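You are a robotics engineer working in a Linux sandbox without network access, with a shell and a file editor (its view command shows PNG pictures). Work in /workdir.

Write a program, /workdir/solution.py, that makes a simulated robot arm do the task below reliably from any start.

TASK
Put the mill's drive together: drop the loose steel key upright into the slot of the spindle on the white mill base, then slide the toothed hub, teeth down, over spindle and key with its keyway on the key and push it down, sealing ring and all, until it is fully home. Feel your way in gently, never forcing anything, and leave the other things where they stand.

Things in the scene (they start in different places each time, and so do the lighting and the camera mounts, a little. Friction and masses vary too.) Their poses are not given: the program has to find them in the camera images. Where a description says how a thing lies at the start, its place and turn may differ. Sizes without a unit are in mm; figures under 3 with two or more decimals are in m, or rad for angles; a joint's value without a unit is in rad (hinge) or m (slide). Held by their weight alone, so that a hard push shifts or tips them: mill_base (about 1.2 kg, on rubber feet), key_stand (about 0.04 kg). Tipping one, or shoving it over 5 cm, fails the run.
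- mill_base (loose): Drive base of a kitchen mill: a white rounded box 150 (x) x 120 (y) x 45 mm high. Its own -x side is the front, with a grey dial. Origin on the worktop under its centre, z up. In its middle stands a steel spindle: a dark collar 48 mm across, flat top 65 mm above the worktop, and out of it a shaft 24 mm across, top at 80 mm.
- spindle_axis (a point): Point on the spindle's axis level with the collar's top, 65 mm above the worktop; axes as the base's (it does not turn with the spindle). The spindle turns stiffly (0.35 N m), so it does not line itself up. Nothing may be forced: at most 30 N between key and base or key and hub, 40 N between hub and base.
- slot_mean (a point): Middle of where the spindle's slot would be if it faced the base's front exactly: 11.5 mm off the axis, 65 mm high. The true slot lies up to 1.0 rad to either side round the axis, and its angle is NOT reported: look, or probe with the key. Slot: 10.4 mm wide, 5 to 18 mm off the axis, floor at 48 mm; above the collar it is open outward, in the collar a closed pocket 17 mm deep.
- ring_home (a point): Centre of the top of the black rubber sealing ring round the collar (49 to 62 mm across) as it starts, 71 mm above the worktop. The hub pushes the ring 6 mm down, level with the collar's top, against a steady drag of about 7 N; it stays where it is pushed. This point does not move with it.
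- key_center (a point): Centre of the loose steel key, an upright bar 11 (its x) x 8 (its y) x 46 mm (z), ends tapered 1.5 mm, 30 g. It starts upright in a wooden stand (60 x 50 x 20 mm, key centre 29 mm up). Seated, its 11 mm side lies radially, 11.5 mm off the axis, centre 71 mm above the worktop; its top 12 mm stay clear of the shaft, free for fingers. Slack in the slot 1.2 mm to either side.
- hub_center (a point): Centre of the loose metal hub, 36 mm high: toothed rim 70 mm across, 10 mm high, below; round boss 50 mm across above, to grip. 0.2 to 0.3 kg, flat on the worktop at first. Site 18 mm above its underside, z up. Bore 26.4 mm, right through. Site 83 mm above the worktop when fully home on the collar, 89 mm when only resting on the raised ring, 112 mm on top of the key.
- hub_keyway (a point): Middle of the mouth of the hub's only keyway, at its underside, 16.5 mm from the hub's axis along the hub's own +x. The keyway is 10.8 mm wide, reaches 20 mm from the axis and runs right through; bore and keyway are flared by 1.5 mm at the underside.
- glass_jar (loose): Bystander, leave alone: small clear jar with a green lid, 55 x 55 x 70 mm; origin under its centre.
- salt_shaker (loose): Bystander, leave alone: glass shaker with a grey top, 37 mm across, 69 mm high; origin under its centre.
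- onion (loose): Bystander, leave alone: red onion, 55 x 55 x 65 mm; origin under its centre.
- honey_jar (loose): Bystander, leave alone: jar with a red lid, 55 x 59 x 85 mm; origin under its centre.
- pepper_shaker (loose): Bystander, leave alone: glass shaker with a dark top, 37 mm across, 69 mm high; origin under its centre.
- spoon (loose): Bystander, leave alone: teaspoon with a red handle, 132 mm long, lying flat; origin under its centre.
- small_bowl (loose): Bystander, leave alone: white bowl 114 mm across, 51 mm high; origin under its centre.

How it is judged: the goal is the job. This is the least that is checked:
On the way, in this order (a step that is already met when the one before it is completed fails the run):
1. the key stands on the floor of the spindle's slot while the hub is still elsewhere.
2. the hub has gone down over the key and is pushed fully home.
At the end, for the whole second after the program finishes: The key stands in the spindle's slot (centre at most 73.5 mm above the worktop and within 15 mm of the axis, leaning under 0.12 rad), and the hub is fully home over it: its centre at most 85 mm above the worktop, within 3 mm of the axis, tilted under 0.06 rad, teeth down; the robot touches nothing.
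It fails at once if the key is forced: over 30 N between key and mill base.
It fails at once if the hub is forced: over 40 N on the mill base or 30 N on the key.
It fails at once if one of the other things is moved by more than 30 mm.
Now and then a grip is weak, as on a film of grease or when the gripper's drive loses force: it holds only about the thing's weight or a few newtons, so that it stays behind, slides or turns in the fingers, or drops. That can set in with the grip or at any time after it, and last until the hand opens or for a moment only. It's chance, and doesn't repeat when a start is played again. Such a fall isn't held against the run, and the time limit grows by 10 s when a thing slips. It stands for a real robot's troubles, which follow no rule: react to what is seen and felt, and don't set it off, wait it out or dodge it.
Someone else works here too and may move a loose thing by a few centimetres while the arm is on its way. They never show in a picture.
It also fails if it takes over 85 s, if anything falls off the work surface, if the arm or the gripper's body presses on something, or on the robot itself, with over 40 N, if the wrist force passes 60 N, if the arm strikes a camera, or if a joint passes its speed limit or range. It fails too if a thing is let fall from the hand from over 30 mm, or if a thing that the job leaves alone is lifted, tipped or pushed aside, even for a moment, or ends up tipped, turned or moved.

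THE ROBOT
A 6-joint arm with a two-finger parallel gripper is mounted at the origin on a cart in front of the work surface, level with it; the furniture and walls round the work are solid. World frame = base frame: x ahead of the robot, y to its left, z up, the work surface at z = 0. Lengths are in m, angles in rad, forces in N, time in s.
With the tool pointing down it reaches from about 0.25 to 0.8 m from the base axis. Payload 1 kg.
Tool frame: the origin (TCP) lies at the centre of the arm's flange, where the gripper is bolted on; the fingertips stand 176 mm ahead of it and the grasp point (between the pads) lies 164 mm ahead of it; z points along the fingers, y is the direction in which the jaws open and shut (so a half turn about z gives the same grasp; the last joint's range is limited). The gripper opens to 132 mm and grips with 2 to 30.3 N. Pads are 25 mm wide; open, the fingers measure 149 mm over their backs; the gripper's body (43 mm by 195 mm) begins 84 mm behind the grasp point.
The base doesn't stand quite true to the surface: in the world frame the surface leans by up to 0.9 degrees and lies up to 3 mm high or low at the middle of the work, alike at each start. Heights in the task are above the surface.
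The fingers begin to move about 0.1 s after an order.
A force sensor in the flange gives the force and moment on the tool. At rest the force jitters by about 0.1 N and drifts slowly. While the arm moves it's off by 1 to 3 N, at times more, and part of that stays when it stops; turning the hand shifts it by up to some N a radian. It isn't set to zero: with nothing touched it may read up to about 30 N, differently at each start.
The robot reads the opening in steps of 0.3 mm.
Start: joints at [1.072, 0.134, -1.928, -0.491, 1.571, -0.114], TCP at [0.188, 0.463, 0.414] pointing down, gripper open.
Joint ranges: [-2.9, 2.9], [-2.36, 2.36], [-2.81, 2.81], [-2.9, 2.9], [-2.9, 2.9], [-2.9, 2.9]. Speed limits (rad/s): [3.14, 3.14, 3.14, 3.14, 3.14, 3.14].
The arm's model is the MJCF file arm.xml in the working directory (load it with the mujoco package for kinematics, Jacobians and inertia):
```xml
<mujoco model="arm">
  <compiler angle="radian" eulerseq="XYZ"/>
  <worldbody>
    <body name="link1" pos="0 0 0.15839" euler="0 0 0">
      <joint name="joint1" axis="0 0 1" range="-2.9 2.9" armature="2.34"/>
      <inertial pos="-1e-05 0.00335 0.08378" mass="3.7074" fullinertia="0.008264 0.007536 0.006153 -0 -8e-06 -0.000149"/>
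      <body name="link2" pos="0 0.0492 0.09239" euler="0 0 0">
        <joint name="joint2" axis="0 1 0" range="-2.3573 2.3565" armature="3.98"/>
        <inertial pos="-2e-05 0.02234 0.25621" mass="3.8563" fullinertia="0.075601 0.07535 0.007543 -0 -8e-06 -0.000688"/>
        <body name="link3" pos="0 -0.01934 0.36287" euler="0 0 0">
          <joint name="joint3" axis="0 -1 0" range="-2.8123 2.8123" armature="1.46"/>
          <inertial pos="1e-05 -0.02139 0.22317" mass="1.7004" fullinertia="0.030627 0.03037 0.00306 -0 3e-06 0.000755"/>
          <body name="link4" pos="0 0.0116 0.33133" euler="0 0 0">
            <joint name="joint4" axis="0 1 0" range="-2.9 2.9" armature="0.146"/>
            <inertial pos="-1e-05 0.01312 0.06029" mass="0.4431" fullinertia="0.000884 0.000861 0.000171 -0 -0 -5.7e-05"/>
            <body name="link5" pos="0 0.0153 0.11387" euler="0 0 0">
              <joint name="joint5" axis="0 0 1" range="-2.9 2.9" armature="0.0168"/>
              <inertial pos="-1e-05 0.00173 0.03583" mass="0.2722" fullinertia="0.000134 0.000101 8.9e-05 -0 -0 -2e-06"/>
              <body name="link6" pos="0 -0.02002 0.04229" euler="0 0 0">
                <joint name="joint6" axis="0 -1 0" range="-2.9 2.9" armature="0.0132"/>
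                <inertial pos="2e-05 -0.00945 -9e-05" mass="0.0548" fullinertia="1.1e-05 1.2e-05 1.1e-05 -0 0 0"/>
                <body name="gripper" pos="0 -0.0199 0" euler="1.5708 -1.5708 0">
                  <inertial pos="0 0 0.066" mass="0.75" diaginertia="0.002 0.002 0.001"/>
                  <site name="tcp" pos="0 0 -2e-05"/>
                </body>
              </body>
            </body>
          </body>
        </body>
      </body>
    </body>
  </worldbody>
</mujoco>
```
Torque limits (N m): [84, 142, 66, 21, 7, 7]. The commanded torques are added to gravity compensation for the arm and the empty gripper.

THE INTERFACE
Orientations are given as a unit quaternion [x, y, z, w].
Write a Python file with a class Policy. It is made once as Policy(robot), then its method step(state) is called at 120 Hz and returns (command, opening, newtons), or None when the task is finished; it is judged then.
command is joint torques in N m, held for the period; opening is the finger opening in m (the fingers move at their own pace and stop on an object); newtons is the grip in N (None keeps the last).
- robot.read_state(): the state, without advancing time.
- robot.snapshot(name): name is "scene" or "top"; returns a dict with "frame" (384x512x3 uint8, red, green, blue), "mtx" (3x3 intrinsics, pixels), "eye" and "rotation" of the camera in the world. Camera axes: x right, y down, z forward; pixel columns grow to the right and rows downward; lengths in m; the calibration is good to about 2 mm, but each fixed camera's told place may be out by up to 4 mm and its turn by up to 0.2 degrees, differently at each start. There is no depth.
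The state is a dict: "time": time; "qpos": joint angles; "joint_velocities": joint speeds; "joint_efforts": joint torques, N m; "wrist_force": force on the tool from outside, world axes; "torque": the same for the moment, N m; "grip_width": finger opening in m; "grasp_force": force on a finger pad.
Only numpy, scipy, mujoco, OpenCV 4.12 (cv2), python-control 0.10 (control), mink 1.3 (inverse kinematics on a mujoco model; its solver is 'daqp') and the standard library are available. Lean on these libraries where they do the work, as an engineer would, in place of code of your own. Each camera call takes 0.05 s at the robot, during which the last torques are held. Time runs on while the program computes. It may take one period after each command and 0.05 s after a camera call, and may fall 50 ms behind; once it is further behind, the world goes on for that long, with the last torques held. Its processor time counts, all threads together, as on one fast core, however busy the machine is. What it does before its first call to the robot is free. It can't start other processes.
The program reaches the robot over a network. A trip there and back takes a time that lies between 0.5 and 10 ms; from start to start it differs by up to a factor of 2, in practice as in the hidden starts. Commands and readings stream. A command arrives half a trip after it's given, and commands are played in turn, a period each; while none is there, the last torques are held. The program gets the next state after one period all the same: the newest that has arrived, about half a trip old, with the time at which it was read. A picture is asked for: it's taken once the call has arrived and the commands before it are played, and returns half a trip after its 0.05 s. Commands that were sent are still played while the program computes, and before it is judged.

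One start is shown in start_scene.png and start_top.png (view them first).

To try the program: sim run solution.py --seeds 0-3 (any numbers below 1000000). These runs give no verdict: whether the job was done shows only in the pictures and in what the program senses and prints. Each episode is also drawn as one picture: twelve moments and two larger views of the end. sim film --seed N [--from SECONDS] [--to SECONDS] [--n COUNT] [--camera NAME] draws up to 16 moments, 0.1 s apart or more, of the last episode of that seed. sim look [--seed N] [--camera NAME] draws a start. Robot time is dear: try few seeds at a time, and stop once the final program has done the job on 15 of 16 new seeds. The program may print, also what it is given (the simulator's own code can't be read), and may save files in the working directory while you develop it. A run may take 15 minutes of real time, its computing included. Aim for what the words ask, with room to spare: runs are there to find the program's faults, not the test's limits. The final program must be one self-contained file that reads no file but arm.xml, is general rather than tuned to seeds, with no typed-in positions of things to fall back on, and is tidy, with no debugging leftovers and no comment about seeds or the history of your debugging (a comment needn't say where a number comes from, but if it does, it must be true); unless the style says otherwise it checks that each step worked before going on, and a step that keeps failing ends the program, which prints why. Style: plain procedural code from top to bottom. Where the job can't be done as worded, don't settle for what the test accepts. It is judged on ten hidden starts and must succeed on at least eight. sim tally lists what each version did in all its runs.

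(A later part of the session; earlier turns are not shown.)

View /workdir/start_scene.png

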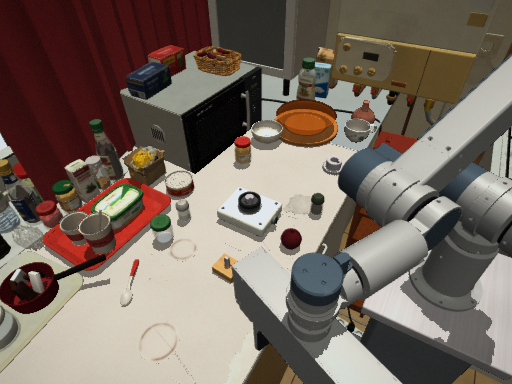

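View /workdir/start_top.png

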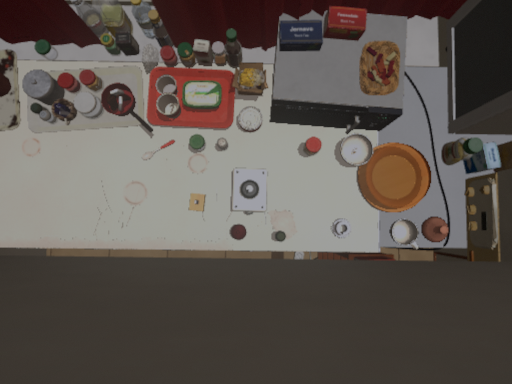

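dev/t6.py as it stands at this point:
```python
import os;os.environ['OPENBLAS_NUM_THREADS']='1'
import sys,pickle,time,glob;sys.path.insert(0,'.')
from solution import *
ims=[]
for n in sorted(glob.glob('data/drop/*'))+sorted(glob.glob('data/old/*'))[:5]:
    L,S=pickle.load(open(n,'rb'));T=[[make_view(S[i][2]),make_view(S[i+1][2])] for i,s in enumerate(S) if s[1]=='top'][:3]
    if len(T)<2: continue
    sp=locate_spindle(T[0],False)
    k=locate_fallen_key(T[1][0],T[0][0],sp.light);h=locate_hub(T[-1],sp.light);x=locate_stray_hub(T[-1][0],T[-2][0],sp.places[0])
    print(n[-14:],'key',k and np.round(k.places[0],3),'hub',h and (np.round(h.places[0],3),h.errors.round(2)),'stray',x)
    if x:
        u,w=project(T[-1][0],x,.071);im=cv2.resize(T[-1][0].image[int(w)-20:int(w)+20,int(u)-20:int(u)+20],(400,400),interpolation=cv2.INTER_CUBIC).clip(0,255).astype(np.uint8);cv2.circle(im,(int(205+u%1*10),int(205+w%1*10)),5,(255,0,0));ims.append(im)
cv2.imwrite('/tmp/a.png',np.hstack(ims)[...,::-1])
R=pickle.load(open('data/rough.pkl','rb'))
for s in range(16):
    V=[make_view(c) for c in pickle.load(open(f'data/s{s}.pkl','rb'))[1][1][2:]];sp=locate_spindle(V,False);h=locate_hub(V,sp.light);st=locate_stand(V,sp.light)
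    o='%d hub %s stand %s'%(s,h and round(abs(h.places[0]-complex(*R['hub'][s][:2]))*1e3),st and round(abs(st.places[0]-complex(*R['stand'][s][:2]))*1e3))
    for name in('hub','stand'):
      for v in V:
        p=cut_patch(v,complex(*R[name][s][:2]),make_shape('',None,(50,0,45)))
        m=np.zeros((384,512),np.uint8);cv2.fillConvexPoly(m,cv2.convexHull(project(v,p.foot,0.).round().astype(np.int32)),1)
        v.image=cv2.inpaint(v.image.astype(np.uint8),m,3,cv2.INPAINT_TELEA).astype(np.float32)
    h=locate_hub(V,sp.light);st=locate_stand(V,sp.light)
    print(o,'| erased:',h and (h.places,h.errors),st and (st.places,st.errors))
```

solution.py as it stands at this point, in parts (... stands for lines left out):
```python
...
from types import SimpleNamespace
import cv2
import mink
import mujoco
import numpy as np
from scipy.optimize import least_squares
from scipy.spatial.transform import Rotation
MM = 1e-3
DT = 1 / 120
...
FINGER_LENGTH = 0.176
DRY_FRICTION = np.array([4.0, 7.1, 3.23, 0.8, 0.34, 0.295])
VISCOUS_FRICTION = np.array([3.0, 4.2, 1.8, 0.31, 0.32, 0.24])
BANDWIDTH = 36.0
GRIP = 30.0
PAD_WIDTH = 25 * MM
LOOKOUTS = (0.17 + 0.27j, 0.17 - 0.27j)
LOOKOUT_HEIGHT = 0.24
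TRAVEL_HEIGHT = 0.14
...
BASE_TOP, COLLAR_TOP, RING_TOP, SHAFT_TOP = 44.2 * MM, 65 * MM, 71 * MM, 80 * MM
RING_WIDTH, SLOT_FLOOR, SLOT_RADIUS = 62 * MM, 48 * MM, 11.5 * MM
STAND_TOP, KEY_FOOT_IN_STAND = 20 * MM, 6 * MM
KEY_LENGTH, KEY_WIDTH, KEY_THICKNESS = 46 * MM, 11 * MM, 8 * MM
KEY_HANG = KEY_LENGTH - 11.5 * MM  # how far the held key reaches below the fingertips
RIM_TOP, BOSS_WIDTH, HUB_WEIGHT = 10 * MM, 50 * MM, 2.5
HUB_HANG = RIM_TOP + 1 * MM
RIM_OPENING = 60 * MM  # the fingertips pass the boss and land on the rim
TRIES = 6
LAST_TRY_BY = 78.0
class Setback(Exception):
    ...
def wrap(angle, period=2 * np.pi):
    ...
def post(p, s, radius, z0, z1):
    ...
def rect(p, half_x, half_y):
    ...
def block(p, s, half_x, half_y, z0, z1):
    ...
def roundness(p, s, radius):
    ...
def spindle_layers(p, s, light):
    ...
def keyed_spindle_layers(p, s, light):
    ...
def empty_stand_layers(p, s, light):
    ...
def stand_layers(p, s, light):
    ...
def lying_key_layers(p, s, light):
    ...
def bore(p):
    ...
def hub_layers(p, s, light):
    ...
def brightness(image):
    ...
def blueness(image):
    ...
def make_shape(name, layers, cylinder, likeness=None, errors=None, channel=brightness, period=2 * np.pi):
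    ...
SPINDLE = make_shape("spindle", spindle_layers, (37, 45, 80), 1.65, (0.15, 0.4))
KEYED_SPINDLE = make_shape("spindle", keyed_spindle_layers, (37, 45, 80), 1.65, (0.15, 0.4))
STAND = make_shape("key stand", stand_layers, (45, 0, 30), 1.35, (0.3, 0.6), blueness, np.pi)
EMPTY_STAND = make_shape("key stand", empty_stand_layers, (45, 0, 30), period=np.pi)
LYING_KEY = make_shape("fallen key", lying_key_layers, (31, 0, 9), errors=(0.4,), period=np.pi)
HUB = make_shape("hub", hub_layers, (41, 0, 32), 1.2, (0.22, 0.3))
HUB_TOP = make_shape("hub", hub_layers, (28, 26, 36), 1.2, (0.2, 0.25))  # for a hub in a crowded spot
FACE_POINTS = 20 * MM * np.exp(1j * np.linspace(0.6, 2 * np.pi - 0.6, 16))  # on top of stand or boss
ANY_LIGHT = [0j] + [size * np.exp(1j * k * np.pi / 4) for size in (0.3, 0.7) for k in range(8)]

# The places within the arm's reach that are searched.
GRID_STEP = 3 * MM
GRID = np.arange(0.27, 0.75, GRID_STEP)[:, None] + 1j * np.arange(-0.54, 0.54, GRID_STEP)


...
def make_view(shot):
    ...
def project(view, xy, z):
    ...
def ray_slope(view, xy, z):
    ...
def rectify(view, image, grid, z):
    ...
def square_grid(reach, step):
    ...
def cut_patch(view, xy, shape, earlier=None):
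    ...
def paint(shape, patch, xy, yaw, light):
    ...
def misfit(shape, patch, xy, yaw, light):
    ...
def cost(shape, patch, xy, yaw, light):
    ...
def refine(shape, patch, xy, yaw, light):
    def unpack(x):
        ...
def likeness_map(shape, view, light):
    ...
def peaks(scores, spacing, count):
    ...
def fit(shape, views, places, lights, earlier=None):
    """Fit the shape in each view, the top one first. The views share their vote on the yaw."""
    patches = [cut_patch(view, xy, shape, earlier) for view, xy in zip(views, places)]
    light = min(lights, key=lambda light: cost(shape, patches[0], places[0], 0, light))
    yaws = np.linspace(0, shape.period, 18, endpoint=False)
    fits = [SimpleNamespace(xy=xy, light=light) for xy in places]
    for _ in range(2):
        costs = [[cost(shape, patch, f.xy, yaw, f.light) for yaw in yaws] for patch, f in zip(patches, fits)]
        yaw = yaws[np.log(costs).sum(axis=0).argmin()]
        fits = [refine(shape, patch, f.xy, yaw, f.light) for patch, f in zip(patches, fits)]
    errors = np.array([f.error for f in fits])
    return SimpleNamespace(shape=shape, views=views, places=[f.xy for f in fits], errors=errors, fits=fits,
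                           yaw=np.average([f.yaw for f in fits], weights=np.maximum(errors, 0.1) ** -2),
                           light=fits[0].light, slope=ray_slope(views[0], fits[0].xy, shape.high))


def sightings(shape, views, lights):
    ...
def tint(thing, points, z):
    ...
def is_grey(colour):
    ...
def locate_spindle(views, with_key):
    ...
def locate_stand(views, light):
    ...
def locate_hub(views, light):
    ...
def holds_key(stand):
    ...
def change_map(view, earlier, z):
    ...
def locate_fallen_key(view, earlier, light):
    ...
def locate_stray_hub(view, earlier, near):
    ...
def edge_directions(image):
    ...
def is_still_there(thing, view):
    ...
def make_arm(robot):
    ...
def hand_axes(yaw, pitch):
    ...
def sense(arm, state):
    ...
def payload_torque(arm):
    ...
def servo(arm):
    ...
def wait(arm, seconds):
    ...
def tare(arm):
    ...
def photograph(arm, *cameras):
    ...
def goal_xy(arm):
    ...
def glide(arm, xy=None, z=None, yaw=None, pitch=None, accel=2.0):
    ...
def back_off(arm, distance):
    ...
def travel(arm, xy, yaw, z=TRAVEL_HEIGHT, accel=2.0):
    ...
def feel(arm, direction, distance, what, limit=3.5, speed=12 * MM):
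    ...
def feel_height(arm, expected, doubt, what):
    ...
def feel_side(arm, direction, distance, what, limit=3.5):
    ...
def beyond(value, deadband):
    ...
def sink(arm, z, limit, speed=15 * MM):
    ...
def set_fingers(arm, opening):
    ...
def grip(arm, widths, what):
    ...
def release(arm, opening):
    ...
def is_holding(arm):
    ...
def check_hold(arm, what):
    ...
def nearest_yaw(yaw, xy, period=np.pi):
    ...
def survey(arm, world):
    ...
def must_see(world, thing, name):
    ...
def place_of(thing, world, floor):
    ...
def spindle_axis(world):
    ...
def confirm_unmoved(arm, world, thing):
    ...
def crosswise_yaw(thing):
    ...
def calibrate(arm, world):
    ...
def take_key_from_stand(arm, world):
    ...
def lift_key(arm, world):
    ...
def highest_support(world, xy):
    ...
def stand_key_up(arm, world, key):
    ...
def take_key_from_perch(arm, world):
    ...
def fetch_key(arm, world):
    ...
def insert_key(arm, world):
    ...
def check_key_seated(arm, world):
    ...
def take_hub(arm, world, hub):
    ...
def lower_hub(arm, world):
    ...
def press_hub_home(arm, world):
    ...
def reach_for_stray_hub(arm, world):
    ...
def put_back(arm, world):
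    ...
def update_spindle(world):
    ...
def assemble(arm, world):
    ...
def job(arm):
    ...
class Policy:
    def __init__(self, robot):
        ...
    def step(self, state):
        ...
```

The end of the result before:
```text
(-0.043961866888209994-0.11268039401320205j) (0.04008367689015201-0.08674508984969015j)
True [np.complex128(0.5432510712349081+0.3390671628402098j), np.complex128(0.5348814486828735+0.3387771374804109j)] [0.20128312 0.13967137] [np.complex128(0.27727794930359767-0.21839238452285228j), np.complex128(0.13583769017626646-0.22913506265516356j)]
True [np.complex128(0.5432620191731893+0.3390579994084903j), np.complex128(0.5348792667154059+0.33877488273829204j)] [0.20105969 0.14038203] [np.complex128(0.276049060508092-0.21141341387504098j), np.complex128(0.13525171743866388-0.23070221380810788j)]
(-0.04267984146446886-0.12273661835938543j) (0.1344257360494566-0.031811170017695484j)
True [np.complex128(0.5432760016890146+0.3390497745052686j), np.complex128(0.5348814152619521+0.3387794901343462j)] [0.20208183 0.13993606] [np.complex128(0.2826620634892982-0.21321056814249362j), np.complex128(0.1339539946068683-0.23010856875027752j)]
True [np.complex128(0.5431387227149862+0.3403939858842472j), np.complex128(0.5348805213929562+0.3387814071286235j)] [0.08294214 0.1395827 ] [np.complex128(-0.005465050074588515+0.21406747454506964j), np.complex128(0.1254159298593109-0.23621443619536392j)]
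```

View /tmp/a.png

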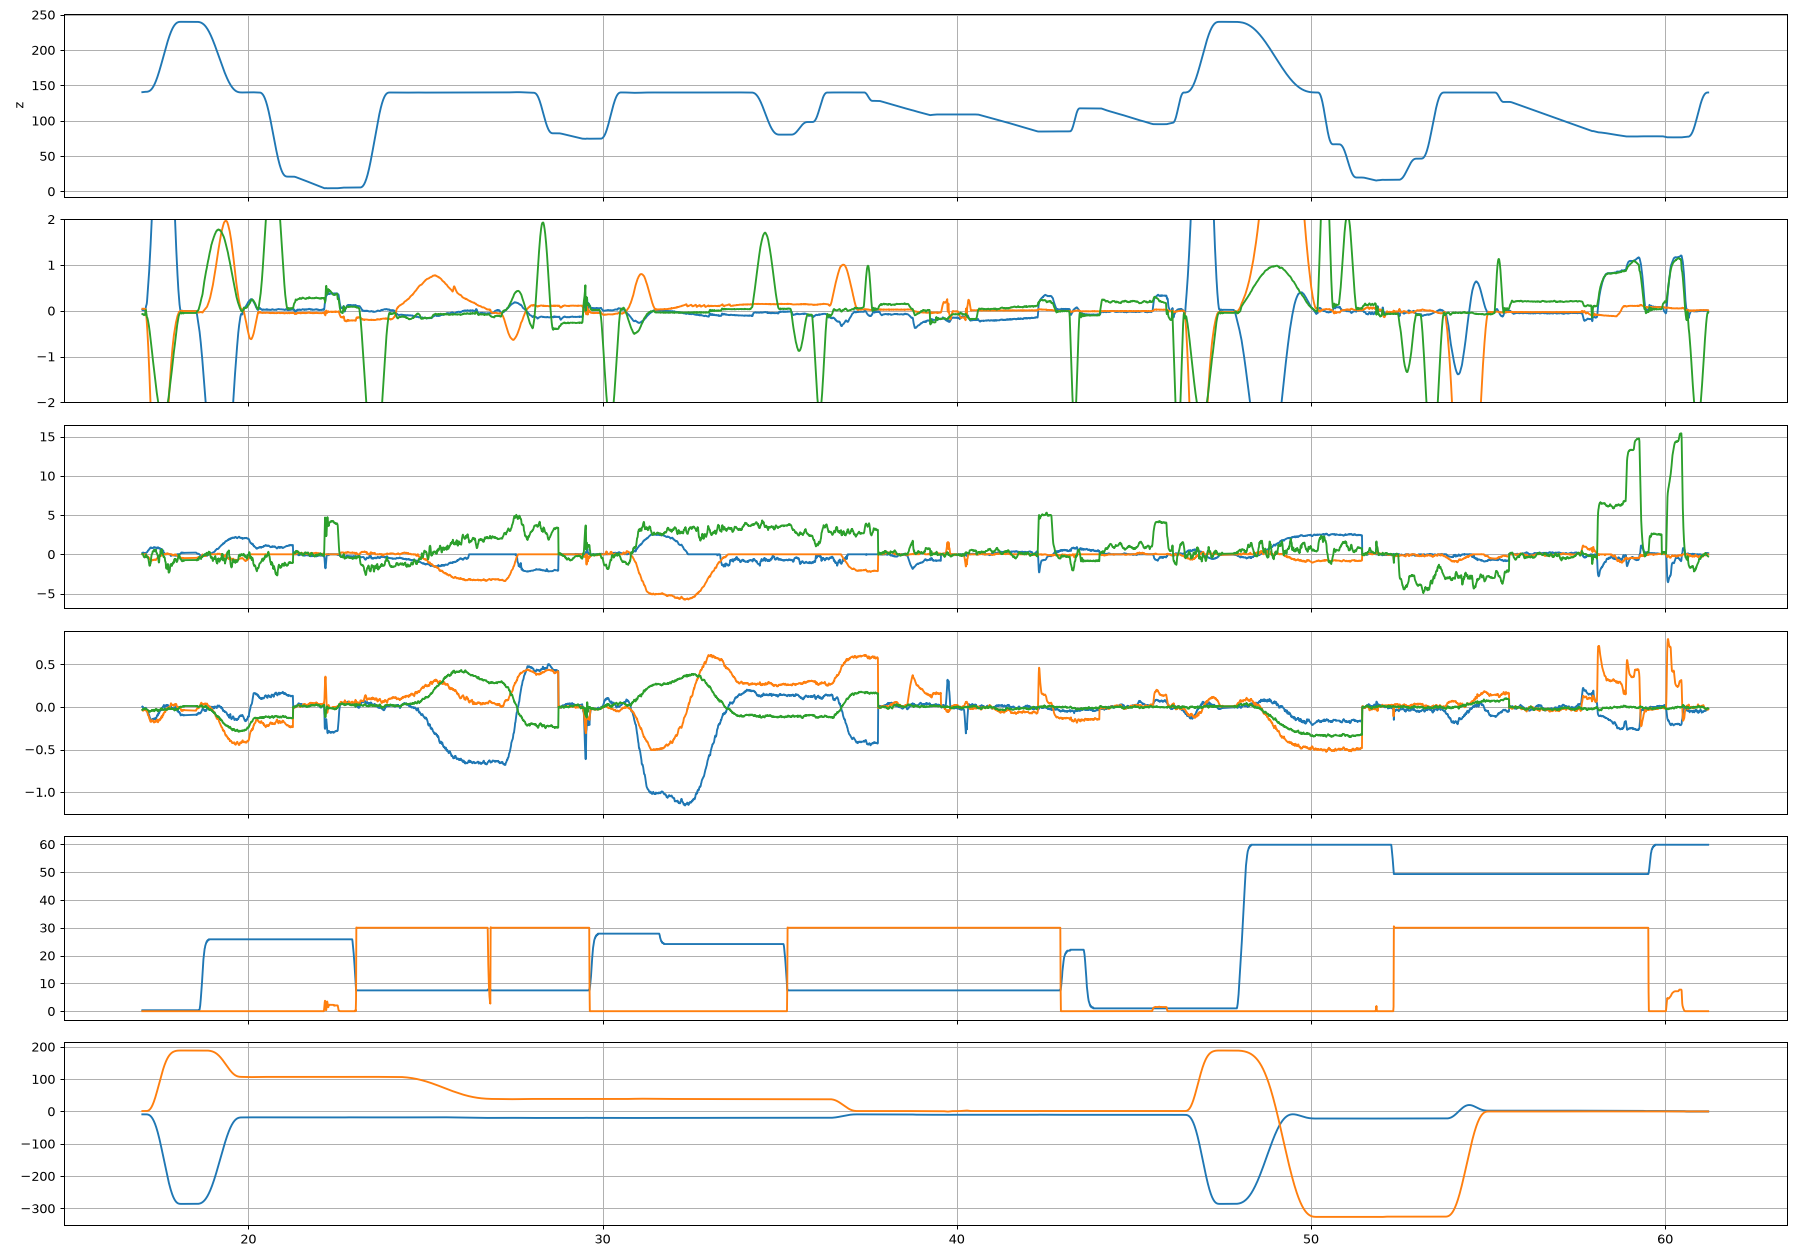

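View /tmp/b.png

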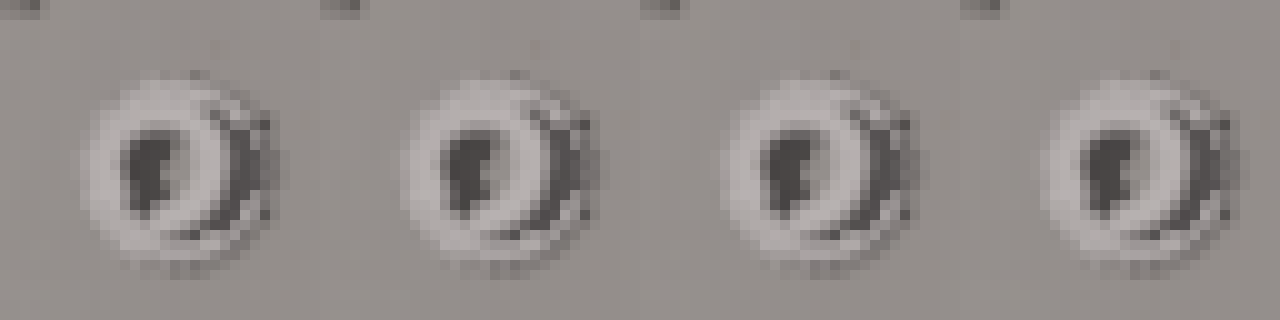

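```bash
cd /workdir; python - <<'E'
s=open('solution.py').read()
def sub(a,b):
    global s
    assert s.count(a)==1,(s.count(a),a); s=s.replace(a,b)
sub('''    for _ in range(2):
        costs = [[cost(shape, patch, f.xy, yaw, f.light) for yaw in yaws] for patch, f in zip(patches, fits)]
        yaw = yaws[np.log(costs).sum(axis=0).argmin()]
        fits = [refine(shape, patch, f.xy, yaw, f.light) for patch, f in zip(patches, fits)]
''','''    for other_lights in ([], ANY_LIGHT):
        costs = [[cost(shape, patch, f.xy, yaw, f.light) for yaw in yaws] for patch, f in zip(patches, fits)]
        yaw = yaws[np.log(costs).sum(axis=0).argmin()]
        for i, (patch, f) in enumerate(zip(patches, fits)):
            light = min([f.light] + other_lights, key=lambda light: cost(shape, patch, f.xy, yaw, light))
            fits[i] = refine(shape, patch, f.xy, yaw, light)
''')
sub("for size in (0.3, 0.7) for k","for size in (0.2, 0.45, 0.8) for k")
open('solution.py','w').write(s)
E
cat > dev/t7.py <<'E'
import os;os.environ['OPENBLAS_NUM_THREADS']='1'
import sys,pickle,time,glob;sys.path.insert(0,'.')
from solution import *
np.set_printoptions(precision=2,suppress=True,linewidth=170)
D=[([make_view(c) for c in pickle.load(open(f'data/s{s}.pkl','rb'))[1][1][2:]],t) for s,t in {0:2.93,1:3.05,4:3.71,5:3.04,6:2.47,7:3.61}.items()]
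tr={'41310':3.347,'42862':3.431,'40314':3.365,'40052':3.649}
for n in glob.glob('data/old/*'):
    L,S=pickle.load(open(n,'rb'));T=[[make_view(S[i][2]),make_view(S[i+1][2])] for i,s in enumerate(S) if s[1]=='top'];k=('%.5f'%T[0][0].eye[0])[2:]
    if k in tr and len(T)>2: D.append((T[1],tr[k]))
def v2(p,s,light):
    collar = np.maximum(np.abs(p + s * 71) - 24.6, np.abs(p + s * 65) - 24)
    shaft = post(p, s, 12, 65, 80)
    pocket,floor, groove, notch = (rect(p + s * z - 11.5, 6.5, 5.2) for z in (65,48, 73, 80))
    q=p+s*80;top=np.abs(q)-12
    cut=np.maximum(shaft, np.minimum(groove, notch))
    side=(np.abs((p+s*73).imag)-5.2)
    return [(post(p + s * 45, light, 31, 0, 25), 0.7, []),
            (post(p, s, 31.5, 45, 60), 0.2, roundness(p, s, 31)),
            (post(p, s, 30.4, 59, 71), 0.1, []),
            (collar, 0.35, []),
            (np.maximum(collar, post(p + s * 65, light, 12, 0, 15)), 0.3, []),
            (np.maximum(collar, pocket), 0.35, []),
            (np.maximum(np.maximum(collar, pocket),floor), 0.35, []),
            (np.maximum(shaft,-np.minimum(np.minimum(groove,notch),pocket)), 0.4, roundness(p, s, 12)),
            (np.maximum(np.minimum(block(p-8-5.6j,s,3,.4,65,80),block(p-8+5.6j,s,3,.4,65,80)),-top*0-9), 0.4, []),
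            (block(p-4.6,s,.4,5.2,65,80), 0.4, []),
            (np.maximum(top, -notch), 0.8, [])]
def v3(p,s,light):
    L=spindle_layers(p,s,light);return L[:7]+L[8:]
def v4(p,s,light):
    L=spindle_layers(p,s,light);return L[:5]+L[6:7]+L[8:]
def v5(p,s,light):
    L=spindle_layers(p,s,light);pocket,floor,notch=(rect(p + s * z - 11.5, 6.5, 5.2) for z in (65,48,80))
    return L[:6]+[(np.maximum(L[5][0],floor),.3,[]),(np.maximum(L[6][0],-np.maximum(notch,pocket)),.4,L[6][2]),L[8]]
for name,lay in(('now',spindle_layers),('v2',v2),('v3',v3),('v4',v4),('v5',v5)):
  for cyl in((37,45,80),(21,65,78)):
    E=[]
    for V,t in D:
        sp=locate_spindle(V,False);f=fit(make_shape('',lay,cyl),V,sp.places,[sp.light]);E.append([wrap(x.yaw-t) for x in f.fits])
    E=np.array(E);print(name,cyl,'mean',E.mean(0),'sd',E.std(0),'avg',E.mean(1),'rms %.3f'%np.sqrt((E.mean(1)**2).mean()))
E
python dev/t7.py; python dev/t6.py
```

```text
now (37, 45, 80) mean [0.03 0.11] sd [0.09 0.07] avg [-0.    0.07  0.17 -0.    0.04  0.16  0.05  0.02  0.12] rms 0.093
now (21, 65, 78) mean [0.08 0.14] sd [0.06 0.07] avg [0.16 0.08 0.18 0.03 0.08 0.15 0.07 0.05 0.18] rms 0.122
v2 (37, 45, 80) mean [0.01 0.09] sd [0.09 0.06] avg [-0.01  0.07  0.14  0.06  0.03  0.02  0.06 -0.04  0.12] rms 0.075
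v2 (21, 65, 78) mean [0.08 0.13] sd [0.03 0.06] avg [0.17 0.07 0.15 0.06 0.08 0.11 0.08 0.08 0.14] rms 0.110
v3 (37, 45, 80) mean [-0.04  0.11] sd [0.15 0.07] avg [-0.08  0.02  0.18  0.09 -0.07  0.07 -0.02 -0.04  0.12] rms 0.091
v3 (21, 65, 78) mean [0.   0.14] sd [0.12 0.06] avg [ 0.07  0.01  0.18  0.11 -0.03  0.09 -0.02  0.02  0.18] rms 0.102
v4 (37, 45, 80) mean [-0.1  0.1] sd [0.14 0.08] avg [-0.08  0.01  0.01  0.08 -0.04  0.04  0.09 -0.04 -0.06] rms 0.059
v4 (21, 65, 78) mean [-0.05  0.14] sd [0.15 0.09] avg [ 0.07  0.03  0.03  0.11 -0.03  0.1  -0.01 -0.07  0.18] rms 0.085
v5 (37, 45, 80) mean [0.05 0.12] sd [0.08 0.07] avg [0.02 0.07 0.17 0.05 0.02 0.16 0.06 0.11 0.12] rms 0.100
v5 (21, 65, 78) mean [0.08 0.14] sd [0.04 0.06] avg [0.14 0.07 0.18 0.04 0.07 0.16 0.08 0.11 0.13] rms 0.118
1799216502.pkl key (0.598+0.104j) hub (np.complex128(0.439+0.195j), array([0.12, 0.08])) stray None
16760_1959.pkl key None hub None stray (0.5190000000000002+0.03900000000000048j)
6760_53447.pkl key (0.446+0.204j) hub (np.complex128(0.471-0.084j), array([0.05, 0.06])) stray None
16760_7257.pkl key None hub (np.complex128(0.352+0.245j), array([0.14, 0.08])) stray None
6760_99743.pkl key (0.519+0.184j) hub (np.complex128(0.454-0.221j), array([0.08, 0.05])) stray None
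6811_46080.pkl key (0.565-0.057j) hub (np.complex128(0.412+0.332j), array([0.1, 0.1])) stray None
6812_95923.pkl key (0.474+0.18j) hub None stray None
1799215598.pkl key None hub (np.complex128(0.543+0.34j), array([0.08, 0.1 ])) stray None
1799215692.pkl key None hub (np.complex128(0.553+0.159j), array([0.13, 0.07])) stray None
1799215693.pkl key None hub (np.complex128(0.439+0.195j), array([0.12, 0.08])) stray None
1799215705.pkl key None hub (np.complex128(0.399-0.318j), array([0.06, 0.05])) stray None
0 hub 5 stand 2 | erased: None None
1 hub 5 stand 2 | erased: None None
2 hub 3 stand 3 | erased: None None
3 hub 3 stand 2 | erased: None None
4 hub 5 stand 1 | erased: None None
5 hub 6 stand 4 | erased: None None
6 hub 3 stand 4 | erased: None None
7 hub 4 stand 0 | erased: None None
8 hub 5 stand 2 | erased: None None
9 hub 3 stand 5 | erased: None None
10 hub 3 stand 1 | erased: None None
11 hub 3 stand 7 | erased: None None
12 hub 6 stand 3 | erased: None None
13 hub 3 stand 3 | erased: None None
14 hub 3 stand None | erased: None None
15 hub 4 stand 4 | erased: None None
```

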